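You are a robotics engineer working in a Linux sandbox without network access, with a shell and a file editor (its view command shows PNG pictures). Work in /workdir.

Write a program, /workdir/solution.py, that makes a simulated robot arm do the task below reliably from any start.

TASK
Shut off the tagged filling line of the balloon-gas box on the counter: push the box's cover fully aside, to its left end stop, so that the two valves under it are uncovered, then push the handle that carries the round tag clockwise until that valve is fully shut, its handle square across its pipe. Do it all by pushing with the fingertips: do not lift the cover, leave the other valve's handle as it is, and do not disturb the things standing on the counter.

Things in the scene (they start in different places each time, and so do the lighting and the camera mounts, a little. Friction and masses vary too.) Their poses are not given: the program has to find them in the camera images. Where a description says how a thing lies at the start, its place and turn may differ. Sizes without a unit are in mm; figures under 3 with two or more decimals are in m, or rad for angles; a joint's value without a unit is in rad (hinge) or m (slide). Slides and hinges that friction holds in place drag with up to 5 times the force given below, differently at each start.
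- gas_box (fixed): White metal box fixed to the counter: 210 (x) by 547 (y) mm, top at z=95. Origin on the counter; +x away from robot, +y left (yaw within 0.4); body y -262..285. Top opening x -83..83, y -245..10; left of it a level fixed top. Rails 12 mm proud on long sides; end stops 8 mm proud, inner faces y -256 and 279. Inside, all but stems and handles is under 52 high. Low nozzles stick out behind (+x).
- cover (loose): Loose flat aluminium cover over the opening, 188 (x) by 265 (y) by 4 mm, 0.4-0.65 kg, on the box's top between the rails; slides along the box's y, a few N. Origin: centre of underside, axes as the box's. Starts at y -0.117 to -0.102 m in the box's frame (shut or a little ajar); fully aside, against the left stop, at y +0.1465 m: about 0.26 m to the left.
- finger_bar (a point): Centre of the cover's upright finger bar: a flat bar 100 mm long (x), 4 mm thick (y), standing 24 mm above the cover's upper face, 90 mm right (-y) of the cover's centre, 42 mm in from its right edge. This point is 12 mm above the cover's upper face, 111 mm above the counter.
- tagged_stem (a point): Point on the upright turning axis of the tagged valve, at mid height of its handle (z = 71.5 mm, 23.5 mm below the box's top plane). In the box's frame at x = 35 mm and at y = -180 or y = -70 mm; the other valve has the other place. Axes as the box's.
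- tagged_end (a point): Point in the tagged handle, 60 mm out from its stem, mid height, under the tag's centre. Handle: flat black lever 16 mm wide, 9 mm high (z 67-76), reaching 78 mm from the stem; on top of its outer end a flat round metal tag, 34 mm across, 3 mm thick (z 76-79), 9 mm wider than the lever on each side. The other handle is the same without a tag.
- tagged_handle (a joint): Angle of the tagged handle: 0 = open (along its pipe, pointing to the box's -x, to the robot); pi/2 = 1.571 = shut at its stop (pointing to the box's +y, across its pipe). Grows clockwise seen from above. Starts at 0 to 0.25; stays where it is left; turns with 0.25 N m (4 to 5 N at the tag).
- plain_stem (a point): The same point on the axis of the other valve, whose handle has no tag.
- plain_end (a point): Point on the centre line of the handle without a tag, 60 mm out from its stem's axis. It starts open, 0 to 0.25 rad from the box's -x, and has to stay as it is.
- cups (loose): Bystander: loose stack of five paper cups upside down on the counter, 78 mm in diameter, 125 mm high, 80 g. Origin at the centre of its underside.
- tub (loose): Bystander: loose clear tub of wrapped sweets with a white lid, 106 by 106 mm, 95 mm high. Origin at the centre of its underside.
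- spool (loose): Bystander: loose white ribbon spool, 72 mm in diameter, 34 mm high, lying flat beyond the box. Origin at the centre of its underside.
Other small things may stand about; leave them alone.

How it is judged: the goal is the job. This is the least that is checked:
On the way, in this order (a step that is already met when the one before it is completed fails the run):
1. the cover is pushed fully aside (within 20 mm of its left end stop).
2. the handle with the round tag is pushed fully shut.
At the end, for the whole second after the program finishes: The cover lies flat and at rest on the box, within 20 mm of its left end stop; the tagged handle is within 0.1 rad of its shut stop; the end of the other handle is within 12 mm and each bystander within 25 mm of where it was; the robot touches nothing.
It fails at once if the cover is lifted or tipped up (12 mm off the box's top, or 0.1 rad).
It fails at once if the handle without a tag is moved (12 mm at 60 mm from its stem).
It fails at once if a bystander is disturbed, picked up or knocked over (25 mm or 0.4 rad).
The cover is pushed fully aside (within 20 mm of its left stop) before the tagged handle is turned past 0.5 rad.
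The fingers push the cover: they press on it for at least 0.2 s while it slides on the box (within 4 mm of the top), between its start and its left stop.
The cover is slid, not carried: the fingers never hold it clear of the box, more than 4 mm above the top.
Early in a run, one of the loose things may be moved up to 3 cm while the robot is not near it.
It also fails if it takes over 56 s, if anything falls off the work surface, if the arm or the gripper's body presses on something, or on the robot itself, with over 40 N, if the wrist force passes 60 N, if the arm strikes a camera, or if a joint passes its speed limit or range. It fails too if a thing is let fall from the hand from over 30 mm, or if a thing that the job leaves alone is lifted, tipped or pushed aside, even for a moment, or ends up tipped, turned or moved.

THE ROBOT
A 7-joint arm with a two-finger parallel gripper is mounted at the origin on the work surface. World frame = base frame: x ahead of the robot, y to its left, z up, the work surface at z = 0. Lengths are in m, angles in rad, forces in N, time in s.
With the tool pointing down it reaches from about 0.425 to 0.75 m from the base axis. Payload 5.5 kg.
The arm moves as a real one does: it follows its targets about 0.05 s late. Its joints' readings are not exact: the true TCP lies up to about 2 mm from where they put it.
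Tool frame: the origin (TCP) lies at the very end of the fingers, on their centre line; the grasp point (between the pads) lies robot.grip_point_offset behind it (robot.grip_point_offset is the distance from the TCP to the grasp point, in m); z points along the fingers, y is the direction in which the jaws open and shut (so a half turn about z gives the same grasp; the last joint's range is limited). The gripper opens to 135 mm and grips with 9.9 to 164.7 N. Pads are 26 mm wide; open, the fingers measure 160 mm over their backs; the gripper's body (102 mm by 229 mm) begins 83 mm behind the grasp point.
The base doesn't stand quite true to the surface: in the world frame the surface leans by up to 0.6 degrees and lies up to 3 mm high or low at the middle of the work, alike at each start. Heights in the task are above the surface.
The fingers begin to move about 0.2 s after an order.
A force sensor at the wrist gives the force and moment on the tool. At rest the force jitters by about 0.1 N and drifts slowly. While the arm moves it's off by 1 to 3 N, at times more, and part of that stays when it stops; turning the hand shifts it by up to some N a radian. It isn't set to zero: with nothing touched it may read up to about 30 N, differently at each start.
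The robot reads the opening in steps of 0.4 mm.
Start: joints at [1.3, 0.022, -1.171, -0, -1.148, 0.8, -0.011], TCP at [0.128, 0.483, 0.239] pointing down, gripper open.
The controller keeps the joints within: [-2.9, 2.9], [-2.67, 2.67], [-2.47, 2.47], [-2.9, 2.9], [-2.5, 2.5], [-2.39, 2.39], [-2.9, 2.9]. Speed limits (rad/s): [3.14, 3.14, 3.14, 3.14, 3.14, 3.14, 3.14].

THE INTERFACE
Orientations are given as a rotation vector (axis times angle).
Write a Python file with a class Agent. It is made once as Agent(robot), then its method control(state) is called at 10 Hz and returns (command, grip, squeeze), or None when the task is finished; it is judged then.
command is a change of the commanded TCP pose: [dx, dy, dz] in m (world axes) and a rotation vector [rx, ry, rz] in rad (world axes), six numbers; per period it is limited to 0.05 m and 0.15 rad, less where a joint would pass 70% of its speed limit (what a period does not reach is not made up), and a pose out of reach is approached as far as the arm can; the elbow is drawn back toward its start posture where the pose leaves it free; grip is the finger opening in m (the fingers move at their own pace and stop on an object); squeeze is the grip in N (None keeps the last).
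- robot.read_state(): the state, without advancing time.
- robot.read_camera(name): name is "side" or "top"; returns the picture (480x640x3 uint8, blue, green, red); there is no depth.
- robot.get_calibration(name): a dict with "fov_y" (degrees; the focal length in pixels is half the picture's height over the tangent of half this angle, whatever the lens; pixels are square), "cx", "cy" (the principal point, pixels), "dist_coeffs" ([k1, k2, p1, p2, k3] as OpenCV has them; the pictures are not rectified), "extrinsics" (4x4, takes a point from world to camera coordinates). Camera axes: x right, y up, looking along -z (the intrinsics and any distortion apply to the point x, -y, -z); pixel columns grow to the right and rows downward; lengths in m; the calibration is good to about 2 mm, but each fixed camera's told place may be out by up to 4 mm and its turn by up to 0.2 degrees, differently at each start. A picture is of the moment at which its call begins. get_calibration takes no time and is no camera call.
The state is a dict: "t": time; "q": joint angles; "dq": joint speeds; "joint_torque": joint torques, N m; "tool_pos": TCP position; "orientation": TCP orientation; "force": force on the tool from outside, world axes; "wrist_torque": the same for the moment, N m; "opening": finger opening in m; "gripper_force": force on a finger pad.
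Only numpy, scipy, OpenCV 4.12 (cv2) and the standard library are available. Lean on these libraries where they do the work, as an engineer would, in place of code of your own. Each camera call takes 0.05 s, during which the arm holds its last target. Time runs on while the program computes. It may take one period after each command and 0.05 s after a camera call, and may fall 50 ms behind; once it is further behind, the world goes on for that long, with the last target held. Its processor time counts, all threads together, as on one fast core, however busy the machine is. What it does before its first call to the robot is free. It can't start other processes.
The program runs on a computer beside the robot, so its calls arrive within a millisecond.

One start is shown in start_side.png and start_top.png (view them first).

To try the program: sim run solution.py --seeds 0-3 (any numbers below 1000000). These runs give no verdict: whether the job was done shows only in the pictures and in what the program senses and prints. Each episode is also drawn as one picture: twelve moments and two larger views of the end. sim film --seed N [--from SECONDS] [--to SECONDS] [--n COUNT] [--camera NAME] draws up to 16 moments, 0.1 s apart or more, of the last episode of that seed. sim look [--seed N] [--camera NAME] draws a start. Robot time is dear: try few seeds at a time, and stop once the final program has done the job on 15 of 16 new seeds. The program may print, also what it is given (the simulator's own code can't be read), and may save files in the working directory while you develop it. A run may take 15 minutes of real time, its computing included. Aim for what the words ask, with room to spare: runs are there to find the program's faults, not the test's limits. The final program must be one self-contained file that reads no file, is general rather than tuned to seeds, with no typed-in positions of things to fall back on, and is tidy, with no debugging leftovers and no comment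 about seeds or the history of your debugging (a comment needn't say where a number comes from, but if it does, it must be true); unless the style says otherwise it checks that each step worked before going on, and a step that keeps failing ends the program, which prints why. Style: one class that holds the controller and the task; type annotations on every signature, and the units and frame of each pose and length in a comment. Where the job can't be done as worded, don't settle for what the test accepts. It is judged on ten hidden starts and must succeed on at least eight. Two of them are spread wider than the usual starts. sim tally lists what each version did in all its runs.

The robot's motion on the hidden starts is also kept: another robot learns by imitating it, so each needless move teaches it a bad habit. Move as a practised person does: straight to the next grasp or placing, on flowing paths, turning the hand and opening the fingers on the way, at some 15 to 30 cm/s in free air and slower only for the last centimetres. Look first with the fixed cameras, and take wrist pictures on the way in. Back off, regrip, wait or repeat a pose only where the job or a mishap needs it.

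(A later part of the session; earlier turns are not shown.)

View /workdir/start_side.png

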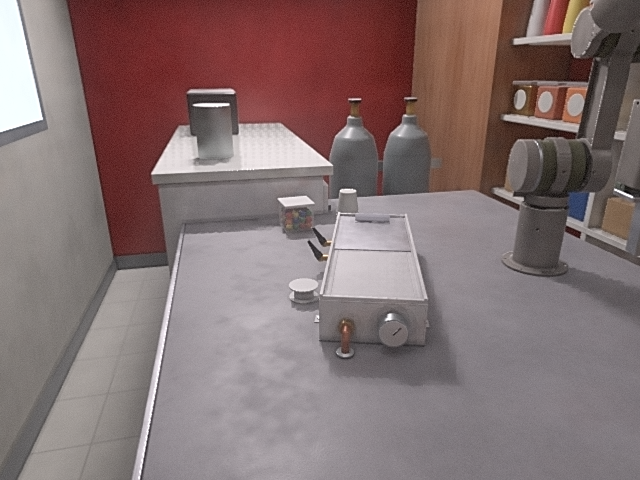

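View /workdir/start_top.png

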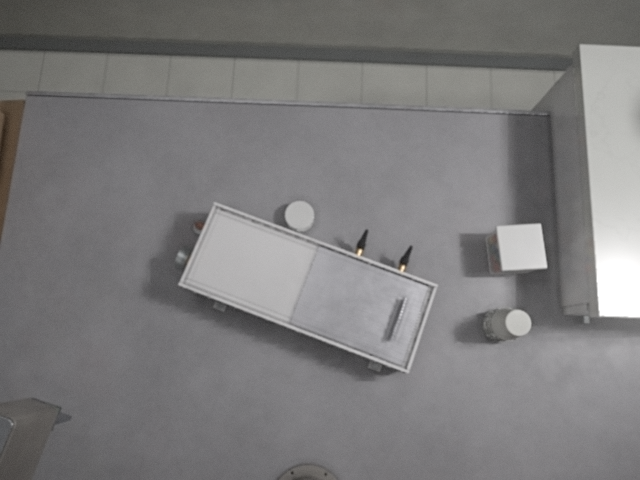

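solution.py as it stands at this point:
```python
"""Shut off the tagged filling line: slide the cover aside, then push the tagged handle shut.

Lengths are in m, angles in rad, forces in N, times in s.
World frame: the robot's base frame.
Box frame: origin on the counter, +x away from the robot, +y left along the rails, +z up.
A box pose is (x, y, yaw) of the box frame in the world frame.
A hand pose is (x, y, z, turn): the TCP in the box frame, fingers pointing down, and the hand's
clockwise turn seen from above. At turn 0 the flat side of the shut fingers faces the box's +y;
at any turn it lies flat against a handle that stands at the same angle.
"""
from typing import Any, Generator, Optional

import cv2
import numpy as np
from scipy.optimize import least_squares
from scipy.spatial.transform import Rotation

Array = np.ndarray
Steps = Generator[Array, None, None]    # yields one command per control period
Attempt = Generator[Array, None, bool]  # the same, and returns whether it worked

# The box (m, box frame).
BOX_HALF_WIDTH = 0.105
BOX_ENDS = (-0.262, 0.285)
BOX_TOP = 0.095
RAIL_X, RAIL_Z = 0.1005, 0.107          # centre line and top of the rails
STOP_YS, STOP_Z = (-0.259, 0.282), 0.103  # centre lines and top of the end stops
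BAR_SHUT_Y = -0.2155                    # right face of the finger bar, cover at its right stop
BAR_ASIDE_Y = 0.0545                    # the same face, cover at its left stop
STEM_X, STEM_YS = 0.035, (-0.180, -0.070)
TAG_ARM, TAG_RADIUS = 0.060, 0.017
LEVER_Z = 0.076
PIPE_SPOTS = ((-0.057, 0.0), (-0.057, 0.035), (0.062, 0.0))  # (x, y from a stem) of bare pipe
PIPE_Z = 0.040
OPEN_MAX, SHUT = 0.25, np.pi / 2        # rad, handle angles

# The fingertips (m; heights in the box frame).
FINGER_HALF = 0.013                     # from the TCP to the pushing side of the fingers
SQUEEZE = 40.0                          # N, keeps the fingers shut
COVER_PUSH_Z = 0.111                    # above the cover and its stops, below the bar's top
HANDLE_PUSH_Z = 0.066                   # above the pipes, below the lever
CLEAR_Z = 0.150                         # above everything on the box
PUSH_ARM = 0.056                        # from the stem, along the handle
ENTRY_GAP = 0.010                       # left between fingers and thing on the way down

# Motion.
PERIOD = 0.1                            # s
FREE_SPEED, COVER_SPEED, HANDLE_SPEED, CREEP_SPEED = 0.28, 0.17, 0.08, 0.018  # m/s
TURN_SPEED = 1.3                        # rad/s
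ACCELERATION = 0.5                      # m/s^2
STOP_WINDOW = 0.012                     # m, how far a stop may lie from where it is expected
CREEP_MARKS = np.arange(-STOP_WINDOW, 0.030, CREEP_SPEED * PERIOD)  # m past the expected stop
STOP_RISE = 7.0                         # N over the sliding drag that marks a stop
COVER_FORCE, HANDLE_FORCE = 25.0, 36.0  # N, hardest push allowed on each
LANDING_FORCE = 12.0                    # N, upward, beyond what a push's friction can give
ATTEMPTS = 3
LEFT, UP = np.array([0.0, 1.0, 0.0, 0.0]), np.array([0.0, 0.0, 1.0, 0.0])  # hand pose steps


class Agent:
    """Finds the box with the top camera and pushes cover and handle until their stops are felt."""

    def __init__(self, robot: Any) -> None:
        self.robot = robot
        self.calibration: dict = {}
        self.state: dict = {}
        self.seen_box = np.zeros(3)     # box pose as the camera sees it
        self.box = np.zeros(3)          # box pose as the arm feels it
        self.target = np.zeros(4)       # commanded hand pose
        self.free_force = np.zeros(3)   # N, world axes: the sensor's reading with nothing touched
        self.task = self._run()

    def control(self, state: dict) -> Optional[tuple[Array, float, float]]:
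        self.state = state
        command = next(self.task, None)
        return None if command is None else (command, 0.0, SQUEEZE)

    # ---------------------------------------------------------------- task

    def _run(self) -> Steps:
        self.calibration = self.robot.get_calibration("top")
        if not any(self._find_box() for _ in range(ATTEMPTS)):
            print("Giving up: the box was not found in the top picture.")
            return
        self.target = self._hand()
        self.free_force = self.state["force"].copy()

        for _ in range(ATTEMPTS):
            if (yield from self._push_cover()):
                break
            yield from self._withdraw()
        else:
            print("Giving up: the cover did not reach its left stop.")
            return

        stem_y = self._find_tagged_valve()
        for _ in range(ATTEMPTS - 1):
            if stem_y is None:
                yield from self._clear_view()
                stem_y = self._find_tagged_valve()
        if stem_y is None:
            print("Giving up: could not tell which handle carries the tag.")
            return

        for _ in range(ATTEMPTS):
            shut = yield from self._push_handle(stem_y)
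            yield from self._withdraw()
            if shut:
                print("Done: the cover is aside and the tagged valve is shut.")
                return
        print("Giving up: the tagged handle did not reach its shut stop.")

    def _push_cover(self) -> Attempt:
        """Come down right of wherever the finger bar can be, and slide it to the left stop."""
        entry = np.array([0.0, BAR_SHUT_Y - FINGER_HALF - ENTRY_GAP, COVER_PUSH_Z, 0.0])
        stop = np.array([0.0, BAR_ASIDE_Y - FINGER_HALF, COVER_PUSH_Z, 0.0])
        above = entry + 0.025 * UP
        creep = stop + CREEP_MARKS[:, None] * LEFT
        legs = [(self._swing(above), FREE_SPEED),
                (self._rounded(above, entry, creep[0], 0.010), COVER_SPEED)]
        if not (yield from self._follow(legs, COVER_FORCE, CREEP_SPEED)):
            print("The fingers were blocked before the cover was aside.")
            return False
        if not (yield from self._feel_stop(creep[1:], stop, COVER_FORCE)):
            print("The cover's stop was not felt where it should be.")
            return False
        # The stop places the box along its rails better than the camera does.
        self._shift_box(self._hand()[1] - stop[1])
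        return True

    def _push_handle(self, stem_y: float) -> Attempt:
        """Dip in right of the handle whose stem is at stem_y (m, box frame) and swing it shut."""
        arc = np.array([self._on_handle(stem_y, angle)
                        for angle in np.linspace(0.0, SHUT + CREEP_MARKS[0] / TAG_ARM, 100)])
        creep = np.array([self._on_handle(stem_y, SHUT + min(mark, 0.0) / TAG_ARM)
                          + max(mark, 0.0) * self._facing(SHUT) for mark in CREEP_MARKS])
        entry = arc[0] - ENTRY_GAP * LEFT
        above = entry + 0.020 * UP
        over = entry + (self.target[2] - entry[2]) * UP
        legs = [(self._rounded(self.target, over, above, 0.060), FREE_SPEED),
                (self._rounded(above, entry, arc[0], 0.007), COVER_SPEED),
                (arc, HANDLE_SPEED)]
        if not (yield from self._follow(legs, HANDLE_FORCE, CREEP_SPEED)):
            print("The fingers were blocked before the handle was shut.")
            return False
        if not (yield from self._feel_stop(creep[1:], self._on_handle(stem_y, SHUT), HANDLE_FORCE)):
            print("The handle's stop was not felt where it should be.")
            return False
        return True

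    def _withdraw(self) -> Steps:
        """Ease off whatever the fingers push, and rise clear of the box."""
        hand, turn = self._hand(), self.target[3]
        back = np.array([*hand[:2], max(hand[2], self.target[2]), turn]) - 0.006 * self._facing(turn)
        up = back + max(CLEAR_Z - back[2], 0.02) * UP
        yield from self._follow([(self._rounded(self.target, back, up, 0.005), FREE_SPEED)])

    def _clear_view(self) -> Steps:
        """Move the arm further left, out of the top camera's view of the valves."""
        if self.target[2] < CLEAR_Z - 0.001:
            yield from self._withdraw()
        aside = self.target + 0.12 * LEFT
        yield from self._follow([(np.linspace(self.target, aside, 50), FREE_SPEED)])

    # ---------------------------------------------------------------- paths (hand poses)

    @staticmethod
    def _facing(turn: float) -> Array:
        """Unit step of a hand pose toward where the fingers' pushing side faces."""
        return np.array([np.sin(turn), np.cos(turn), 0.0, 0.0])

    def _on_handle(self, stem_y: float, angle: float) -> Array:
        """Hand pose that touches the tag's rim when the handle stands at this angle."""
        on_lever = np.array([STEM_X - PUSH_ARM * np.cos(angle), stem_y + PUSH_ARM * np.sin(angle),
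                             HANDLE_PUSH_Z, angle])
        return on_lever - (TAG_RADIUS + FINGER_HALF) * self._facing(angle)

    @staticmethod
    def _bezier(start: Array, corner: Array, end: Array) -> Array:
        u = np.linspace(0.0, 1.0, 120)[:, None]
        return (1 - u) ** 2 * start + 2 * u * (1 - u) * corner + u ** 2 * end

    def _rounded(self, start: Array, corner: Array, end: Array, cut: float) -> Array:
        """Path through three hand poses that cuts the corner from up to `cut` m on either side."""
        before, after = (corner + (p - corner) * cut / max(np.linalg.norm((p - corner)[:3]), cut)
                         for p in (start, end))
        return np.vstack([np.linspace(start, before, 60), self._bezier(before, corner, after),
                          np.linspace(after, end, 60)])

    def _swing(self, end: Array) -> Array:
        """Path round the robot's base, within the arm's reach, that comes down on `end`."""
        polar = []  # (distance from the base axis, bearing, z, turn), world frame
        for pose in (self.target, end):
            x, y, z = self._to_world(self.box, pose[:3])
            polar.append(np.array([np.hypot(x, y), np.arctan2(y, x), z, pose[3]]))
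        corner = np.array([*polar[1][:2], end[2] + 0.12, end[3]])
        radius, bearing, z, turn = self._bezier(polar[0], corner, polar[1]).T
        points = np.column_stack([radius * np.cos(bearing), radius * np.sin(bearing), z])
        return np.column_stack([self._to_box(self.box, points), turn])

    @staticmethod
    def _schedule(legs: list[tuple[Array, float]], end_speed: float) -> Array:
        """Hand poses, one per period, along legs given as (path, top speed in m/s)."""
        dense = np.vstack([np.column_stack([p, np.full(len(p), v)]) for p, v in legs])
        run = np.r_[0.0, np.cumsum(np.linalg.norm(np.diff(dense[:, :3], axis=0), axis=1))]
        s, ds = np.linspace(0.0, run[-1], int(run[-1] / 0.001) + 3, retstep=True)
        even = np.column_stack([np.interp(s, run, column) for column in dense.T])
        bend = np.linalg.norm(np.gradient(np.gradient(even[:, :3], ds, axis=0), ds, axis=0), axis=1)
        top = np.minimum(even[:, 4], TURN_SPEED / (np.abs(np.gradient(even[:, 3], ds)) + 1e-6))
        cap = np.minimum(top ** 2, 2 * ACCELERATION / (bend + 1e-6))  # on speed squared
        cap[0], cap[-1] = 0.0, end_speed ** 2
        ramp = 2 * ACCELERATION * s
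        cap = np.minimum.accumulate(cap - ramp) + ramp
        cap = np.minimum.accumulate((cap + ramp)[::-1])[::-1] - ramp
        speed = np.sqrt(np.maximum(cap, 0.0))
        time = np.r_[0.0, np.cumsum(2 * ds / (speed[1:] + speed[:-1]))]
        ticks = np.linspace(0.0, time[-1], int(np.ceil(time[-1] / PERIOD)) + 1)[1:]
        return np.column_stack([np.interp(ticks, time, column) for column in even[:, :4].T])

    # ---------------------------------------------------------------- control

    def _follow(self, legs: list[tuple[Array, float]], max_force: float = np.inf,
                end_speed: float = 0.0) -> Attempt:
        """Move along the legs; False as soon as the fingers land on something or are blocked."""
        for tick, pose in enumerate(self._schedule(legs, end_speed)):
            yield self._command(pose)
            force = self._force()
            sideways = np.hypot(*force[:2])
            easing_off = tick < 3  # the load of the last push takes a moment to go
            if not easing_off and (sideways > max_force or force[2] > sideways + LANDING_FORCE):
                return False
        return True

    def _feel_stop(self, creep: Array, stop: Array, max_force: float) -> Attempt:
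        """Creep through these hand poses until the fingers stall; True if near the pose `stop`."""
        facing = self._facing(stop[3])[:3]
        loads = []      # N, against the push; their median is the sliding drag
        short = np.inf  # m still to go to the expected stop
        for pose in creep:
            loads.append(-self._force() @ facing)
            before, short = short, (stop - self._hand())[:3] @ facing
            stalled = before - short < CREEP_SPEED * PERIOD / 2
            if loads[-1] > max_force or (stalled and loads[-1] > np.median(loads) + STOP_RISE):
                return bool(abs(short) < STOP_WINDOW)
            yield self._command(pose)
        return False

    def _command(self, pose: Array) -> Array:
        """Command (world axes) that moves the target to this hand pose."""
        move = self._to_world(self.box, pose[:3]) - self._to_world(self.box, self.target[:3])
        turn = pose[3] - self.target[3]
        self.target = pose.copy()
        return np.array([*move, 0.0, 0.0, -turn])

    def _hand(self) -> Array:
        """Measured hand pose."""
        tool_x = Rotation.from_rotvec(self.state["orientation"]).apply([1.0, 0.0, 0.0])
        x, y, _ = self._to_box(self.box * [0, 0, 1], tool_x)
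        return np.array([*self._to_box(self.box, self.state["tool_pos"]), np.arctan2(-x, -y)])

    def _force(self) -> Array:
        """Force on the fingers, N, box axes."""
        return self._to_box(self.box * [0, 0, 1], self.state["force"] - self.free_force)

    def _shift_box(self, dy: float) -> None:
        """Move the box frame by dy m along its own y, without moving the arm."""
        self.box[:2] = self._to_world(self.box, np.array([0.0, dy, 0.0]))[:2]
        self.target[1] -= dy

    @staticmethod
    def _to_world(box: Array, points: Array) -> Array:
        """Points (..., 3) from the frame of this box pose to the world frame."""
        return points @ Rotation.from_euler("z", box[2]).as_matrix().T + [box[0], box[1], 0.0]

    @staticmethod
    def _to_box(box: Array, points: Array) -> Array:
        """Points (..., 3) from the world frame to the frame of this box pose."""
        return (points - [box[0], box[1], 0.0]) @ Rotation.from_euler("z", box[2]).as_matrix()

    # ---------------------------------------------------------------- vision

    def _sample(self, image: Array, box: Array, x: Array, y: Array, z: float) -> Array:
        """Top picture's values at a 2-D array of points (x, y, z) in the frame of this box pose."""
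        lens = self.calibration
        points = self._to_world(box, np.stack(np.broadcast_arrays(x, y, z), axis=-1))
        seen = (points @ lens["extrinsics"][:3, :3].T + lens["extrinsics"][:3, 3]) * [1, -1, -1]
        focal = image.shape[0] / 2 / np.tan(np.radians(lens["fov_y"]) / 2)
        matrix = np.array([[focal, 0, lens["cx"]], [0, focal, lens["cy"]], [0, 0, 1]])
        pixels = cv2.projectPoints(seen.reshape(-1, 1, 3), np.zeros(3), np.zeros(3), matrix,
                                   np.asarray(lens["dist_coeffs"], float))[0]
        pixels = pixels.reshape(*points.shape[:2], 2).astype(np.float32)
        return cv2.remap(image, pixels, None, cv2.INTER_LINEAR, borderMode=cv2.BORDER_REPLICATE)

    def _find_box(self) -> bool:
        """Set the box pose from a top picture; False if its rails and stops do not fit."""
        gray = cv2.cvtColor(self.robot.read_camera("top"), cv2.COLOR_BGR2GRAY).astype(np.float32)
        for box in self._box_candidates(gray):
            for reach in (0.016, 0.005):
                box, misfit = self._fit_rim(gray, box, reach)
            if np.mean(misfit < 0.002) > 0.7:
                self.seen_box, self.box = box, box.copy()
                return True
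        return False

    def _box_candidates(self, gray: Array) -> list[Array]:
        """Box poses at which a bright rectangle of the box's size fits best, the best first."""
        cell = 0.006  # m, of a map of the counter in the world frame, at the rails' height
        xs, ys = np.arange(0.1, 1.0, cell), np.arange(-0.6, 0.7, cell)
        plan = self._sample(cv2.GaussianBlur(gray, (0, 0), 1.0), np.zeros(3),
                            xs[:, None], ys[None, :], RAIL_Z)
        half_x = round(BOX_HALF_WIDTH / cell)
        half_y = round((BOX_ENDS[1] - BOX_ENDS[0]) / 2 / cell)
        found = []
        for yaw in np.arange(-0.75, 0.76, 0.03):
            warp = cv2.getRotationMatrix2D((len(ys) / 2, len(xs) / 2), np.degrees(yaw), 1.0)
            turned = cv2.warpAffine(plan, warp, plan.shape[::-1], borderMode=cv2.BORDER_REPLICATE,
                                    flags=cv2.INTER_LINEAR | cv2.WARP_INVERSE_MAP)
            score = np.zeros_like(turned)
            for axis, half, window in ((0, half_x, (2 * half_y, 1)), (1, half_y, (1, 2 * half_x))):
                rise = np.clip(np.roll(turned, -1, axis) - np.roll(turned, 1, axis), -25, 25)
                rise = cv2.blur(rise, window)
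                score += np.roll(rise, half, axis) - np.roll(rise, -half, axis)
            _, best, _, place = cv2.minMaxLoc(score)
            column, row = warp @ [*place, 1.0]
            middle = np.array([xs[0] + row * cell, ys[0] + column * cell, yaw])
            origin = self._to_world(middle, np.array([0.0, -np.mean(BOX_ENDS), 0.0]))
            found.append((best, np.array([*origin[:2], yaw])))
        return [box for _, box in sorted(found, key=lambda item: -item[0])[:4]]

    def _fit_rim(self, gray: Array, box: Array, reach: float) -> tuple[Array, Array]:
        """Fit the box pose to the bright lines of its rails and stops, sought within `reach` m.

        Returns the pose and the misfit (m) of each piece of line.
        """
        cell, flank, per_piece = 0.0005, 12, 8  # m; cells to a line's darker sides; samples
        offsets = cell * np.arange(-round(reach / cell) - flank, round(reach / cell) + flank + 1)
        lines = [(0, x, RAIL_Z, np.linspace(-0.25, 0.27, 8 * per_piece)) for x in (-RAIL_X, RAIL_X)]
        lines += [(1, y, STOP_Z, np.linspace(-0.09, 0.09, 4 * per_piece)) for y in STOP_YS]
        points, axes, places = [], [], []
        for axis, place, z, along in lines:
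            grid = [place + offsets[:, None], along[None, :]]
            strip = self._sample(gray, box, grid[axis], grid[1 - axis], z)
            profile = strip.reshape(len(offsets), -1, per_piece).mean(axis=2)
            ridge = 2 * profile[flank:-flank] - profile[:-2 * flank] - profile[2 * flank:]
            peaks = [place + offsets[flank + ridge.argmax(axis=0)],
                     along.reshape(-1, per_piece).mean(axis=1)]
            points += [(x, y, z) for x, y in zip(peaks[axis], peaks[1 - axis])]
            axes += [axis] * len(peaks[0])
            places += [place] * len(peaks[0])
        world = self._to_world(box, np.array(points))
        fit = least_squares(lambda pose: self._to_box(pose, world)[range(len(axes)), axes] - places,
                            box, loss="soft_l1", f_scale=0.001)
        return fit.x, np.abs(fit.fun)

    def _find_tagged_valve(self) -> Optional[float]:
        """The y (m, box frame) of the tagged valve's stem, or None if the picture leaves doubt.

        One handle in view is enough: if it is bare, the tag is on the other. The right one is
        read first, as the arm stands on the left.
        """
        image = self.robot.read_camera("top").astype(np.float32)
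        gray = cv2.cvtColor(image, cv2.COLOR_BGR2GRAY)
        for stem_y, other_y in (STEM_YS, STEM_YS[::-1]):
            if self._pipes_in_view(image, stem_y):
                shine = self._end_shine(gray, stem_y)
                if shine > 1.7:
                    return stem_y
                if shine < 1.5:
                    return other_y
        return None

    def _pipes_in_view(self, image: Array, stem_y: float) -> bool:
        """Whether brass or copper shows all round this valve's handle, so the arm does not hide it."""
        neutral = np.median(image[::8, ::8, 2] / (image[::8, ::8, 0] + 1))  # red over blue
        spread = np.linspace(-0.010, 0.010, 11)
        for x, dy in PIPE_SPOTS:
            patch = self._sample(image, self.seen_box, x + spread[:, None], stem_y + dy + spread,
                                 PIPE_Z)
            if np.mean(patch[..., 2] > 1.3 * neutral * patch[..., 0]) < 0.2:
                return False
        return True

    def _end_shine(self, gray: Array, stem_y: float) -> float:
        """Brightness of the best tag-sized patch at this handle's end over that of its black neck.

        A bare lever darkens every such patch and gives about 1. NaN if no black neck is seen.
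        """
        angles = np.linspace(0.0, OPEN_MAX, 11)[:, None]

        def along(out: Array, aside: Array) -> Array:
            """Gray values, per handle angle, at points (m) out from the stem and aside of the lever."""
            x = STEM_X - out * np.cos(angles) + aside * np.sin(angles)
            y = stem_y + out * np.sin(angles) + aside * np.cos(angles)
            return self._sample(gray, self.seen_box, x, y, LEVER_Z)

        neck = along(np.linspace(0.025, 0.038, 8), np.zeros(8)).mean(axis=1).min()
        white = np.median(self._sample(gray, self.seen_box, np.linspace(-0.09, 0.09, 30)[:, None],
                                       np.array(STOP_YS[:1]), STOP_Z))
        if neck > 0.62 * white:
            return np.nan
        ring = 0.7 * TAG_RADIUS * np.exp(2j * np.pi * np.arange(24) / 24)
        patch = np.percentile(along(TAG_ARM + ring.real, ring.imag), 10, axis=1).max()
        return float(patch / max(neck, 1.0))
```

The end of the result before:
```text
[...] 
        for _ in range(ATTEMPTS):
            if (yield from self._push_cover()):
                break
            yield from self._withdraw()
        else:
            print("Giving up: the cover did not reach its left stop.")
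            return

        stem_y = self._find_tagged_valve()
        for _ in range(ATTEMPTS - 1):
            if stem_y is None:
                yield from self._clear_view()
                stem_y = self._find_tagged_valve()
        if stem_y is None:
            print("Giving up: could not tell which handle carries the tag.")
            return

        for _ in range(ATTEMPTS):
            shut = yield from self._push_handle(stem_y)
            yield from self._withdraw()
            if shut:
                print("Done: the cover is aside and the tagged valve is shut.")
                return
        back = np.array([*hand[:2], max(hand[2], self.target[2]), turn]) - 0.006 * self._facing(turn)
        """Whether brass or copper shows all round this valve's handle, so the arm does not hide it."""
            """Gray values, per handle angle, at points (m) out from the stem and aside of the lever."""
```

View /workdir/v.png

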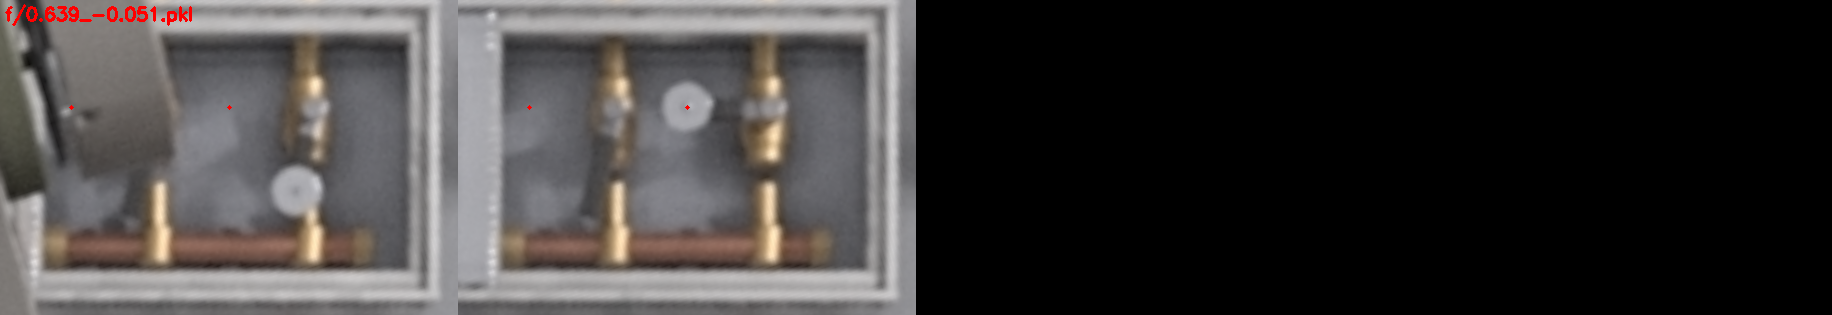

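```bash
cd /workdir; python3 - <<'E'
s=open('solution.py').read()
for a,b in [("BOX_TOP = 0.095\n",""),
("""        back = np.array([*hand[:2], max(hand[2], self.target[2]), turn]) - 0.006 * self._facing(turn)
""","""        back = np.array([*hand[:2], max(hand[2], self.target[2]), turn])
        back -= 0.006 * self._facing(turn)
"""),
("shows all round this valve's handle, so the arm does not hide it.","shows round this valve's handle, so the arm is not over it."),
("Gray values, per handle angle, at points (m) out from the stem and aside of the lever.","Gray values per angle, `out` m from the stem and `aside` m off the lever's axis.")]:
    assert a in s; s=s.replace(a,b)
open('solution.py','w').write(s)
E
sim run solution.py --seeds 100-107
```

```text
seed 100: ran (12.2 s)
  peaks (forces smoothed over 0.04 s; joint_speed as a share of its limit): {'wrist_N': 30.72, 'joint_speed': 0.44}
  printed:
    Done: the cover is aside and the tagged valve is shut.
seed 101: ran (13.2 s)
  peaks (forces smoothed over 0.04 s; joint_speed as a share of its limit): {'wrist_N': 23.24, 'joint_speed': 0.42}
  printed:
    Done: the cover is aside and the tagged valve is shut.
seed 102: ran (11.6 s)
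  peaks (forces smoothed over 0.04 s; joint_speed as a share of its limit): {'wrist_N': 19.57, 'joint_speed': 0.44}
  printed:
    Done: the cover is aside and the tagged valve is shut.
seed 103: ran (12.0 s)
  peaks (forces smoothed over 0.04 s; joint_speed as a share of its limit): {'wrist_N': 20.26, 'joint_speed': 0.44}
  printed:
    Done: the cover is aside and the tagged valve is shut.
seed 104: ran (13.1 s)
  peaks (forces smoothed over 0.04 s; joint_speed as a share of its limit): {'wrist_N': 24.89, 'joint_speed': 0.43}
  printed:
    Done: the cover is aside and the tagged valve is shut.
seed 105: ran (12.2 s)
  peaks (forces smoothed over 0.04 s; joint_speed as a share of its limit): {'wrist_N': 25.86, 'joint_speed': 0.43}
  printed:
    Done: the cover is aside and the tagged valve is shut.
seed 106: ran (12.5 s)
  peaks (forces smoothed over 0.04 s; joint_speed as a share of its limit): {'wrist_N': 33.64, 'joint_speed': 0.43}
  printed:
    Done: the cover is aside and the tagged valve is shut.
seed 107: ran (13.9 s)
  peaks (forces smoothed over 0.04 s; joint_speed as a share of its limit): {'wrist_N': 23.14, 'joint_speed': 0.43}
  printed:
    Done: the cover is aside and the tagged valve is shut.
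seed 100 drawn, picture: /workdir/pics/film_32_100.png
seed 101 drawn, picture: /workdir/pics/film_32_101.png
seed 102 drawn, picture: /workdir/pics/film_32_102.png
seed 103 drawn, picture: /workdir/pics/film_32_103.png
seed 104 drawn, picture: /workdir/pics/film_32_104.png
seed 105 drawn, picture: /workdir/pics/film_32_105.png
seed 106 drawn, picture: /workdir/pics/film_32_106.png
seed 107 drawn, picture: /workdir/pics/film_32_107.png
8 run
```

```bash
cd /workdir; cat > m.py <<'E'
import cv2,glob,sys,numpy as np
o=[]
for k in range(int(sys.argv[1]),int(sys.argv[1])+8):
    im=cv2.imread(glob.glob(f'pics/film_*_{k}.png')[-1])[675:]
    r=np.hstack([cv2.resize(im[100:340,130:450],None,fx=1.5,fy=1.5),cv2.resize(im[170:350,790:1030],None,fx=2,fy=2,interpolation=cv2.INTER_CUBIC)])
    cv2.putText(r,str(k),(5,25),0,.8,(0,0,255),2); o.append(r)
cv2.imwrite('v.png',np.vstack([np.hstack(o[i:i+2]) for i in range(0,8,2)]))
E
python3 m.py 100
```

View /workdir/v.png

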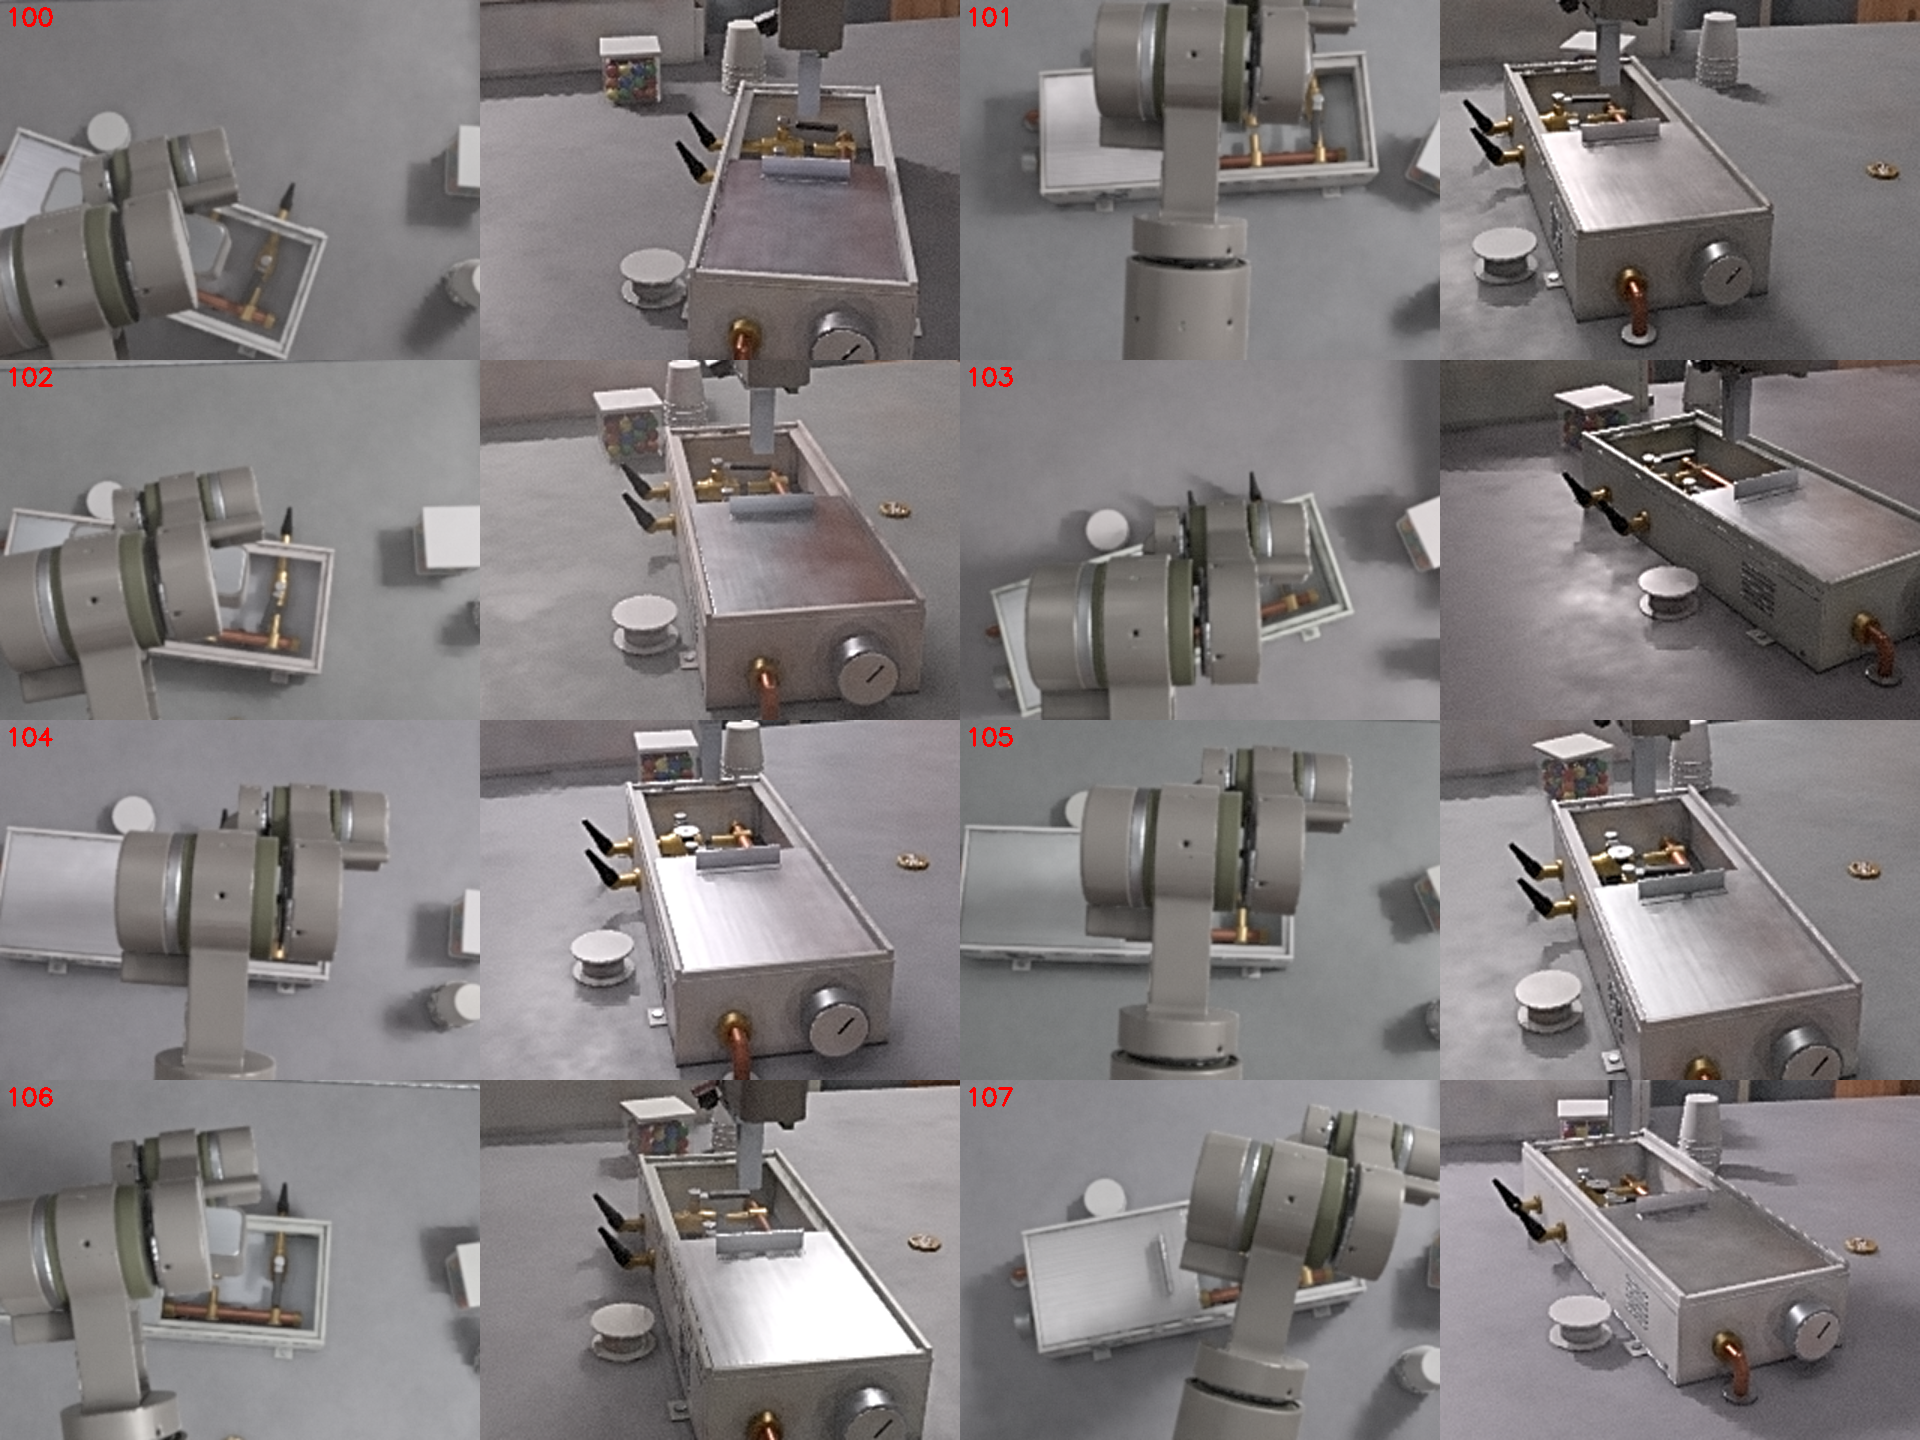

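```bash
cd /workdir; sim run solution.py --seeds 108-115 | grep -v drawn; python3 m.py 108; sim tally
```

View /workdir/v.png

View /workdir/pics/film_32_107.png

```text
seed 108: ran (12.4 s)
  peaks (forces smoothed over 0.04 s; joint_speed as a share of its limit): {'wrist_N': 25.76, 'joint_speed': 0.44}
  printed:
    Done: the cover is aside and the tagged valve is shut.
seed 109: ran (13.0 s)
  peaks (forces smoothed over 0.04 s; joint_speed as a share of its limit): {'wrist_N': 26.84, 'joint_speed': 0.43}
  printed:
    Done: the cover is aside and the tagged valve is shut.
seed 110: ran (12.8 s)
  peaks (forces smoothed over 0.04 s; joint_speed as a share of its limit): {'wrist_N': 26.67, 'joint_speed': 0.46}
  printed:
    Done: the cover is aside and the tagged valve is shut.
seed 111: ran (12.7 s)
  peaks (forces smoothed over 0.04 s; joint_speed as a share of its limit): {'wrist_N': 23.63, 'joint_speed': 0.44}
  printed:
    Done: the cover is aside and the tagged valve is shut.
seed 112: ran (12.0 s)
  peaks (forces smoothed over 0.04 s; joint_speed as a share of its limit): {'wrist_N': 26.27, 'joint_speed': 0.45}
  printed:
    Done: the cover is aside and the tagged valve is shut.
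seed 113: ran (12.3 s)
  peaks (forces smoothed over 0.04 s; joint_speed as a share of its limit): {'wrist_N': 18.97, 'joint_speed': 0.43}
  printed:
    Done: the cover is aside and the tagged valve is shut.
seed 114: ran (13.4 s)
  peaks (forces smoothed over 0.04 s; joint_speed as a share of its limit): {'wrist_N': 30.8, 'joint_speed': 0.43}
  printed:
    Done: the cover is aside and the tagged valve is shut.
seed 115: ran (12.3 s)
  peaks (forces smoothed over 0.04 s; joint_speed as a share of its limit): {'wrist_N': 20.29, 'joint_speed': 0.45}
  printed:
    Done: the cover is aside and the tagged valve is shut.
8 run
version 1, probe.py: 2 runs, on seeds 0-1; peak wrist force 0 N, highest fall 0 mm, largest shift of a thing to be left alone 0 mm
version 2, probe.py: 6 runs, on seeds 2-7; peak wrist force 0 N, highest fall 0 mm, largest shift of a thing to be left alone 0 mm
version 3, dev1.py: 3 runs, on seeds 0-1,5; peak wrist force 22 N, highest fall 0 mm, largest shift of a thing to be left alone 0 mm
version 4, dev.py: 4 runs, on seeds 0-3; peak wrist force 24 N, highest fall 0 mm, largest shift of a thing to be left alone 0 mm
version 5, dev2.py: 2 runs, on seeds 1-2; peak wrist force 25 N, highest fall 0 mm, largest shift of a thing to be left alone 0 mm
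version 6, dev.py: 6 runs, on seeds 4-9; peak wrist force 37 N, highest fall 0 mm, largest shift of a thing to be left alone 0 mm
version 7, dev3.py: 1 runs, on seeds 10; peak wrist force 35 N, highest fall 0 mm, largest shift of a thing to be left alone 0 mm
version 8, solution.py as it stands: 16 runs, on seeds 100-115; peak wrist force 34 N, highest fall 0 mm, largest shift of a thing to be left alone 0 mm
```

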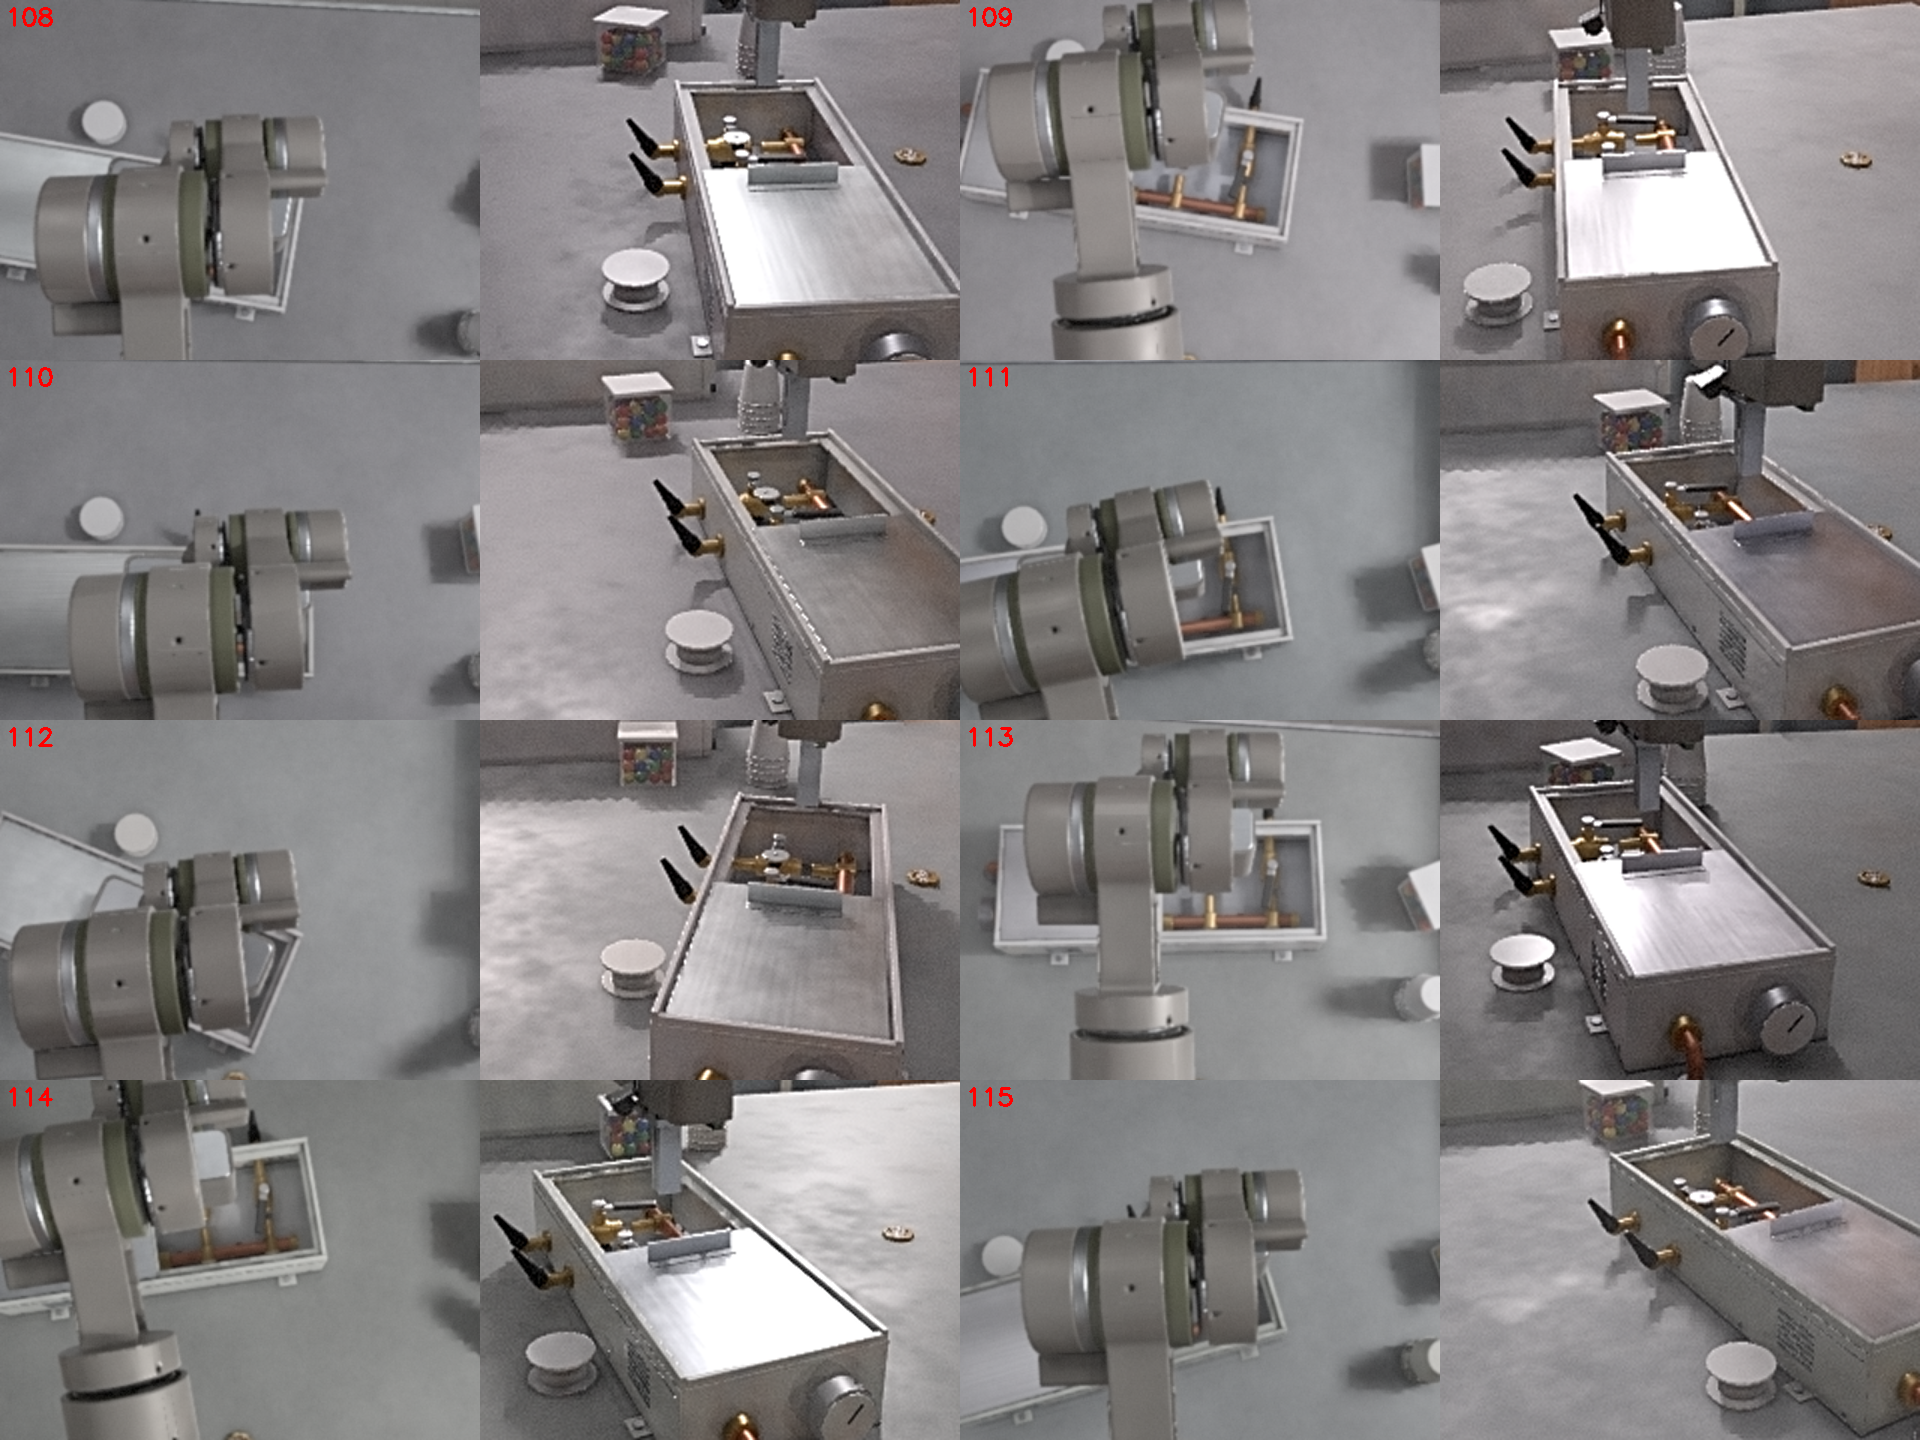

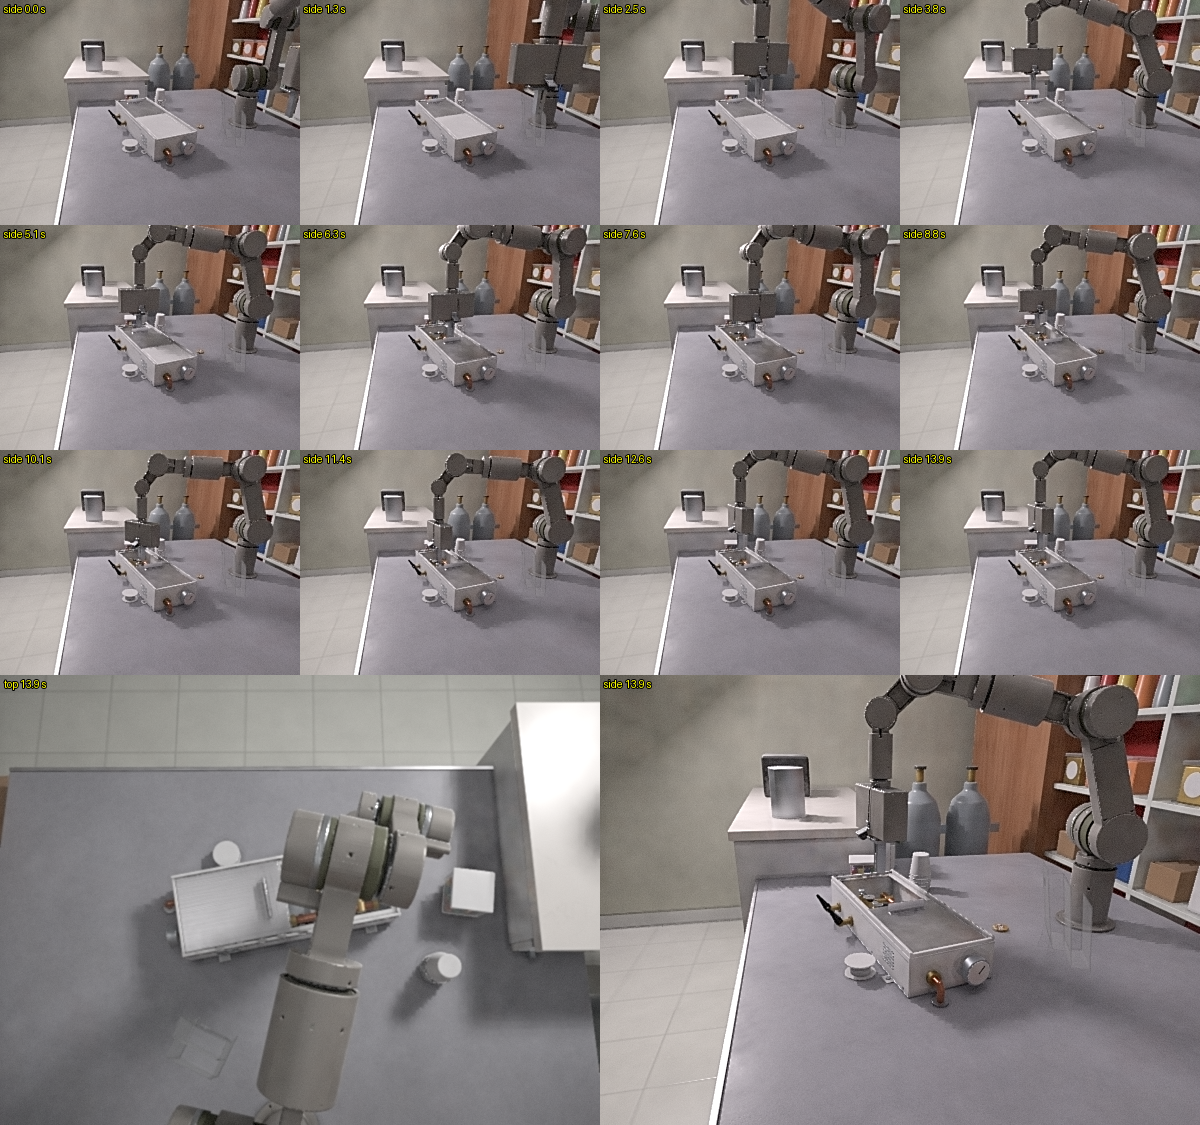

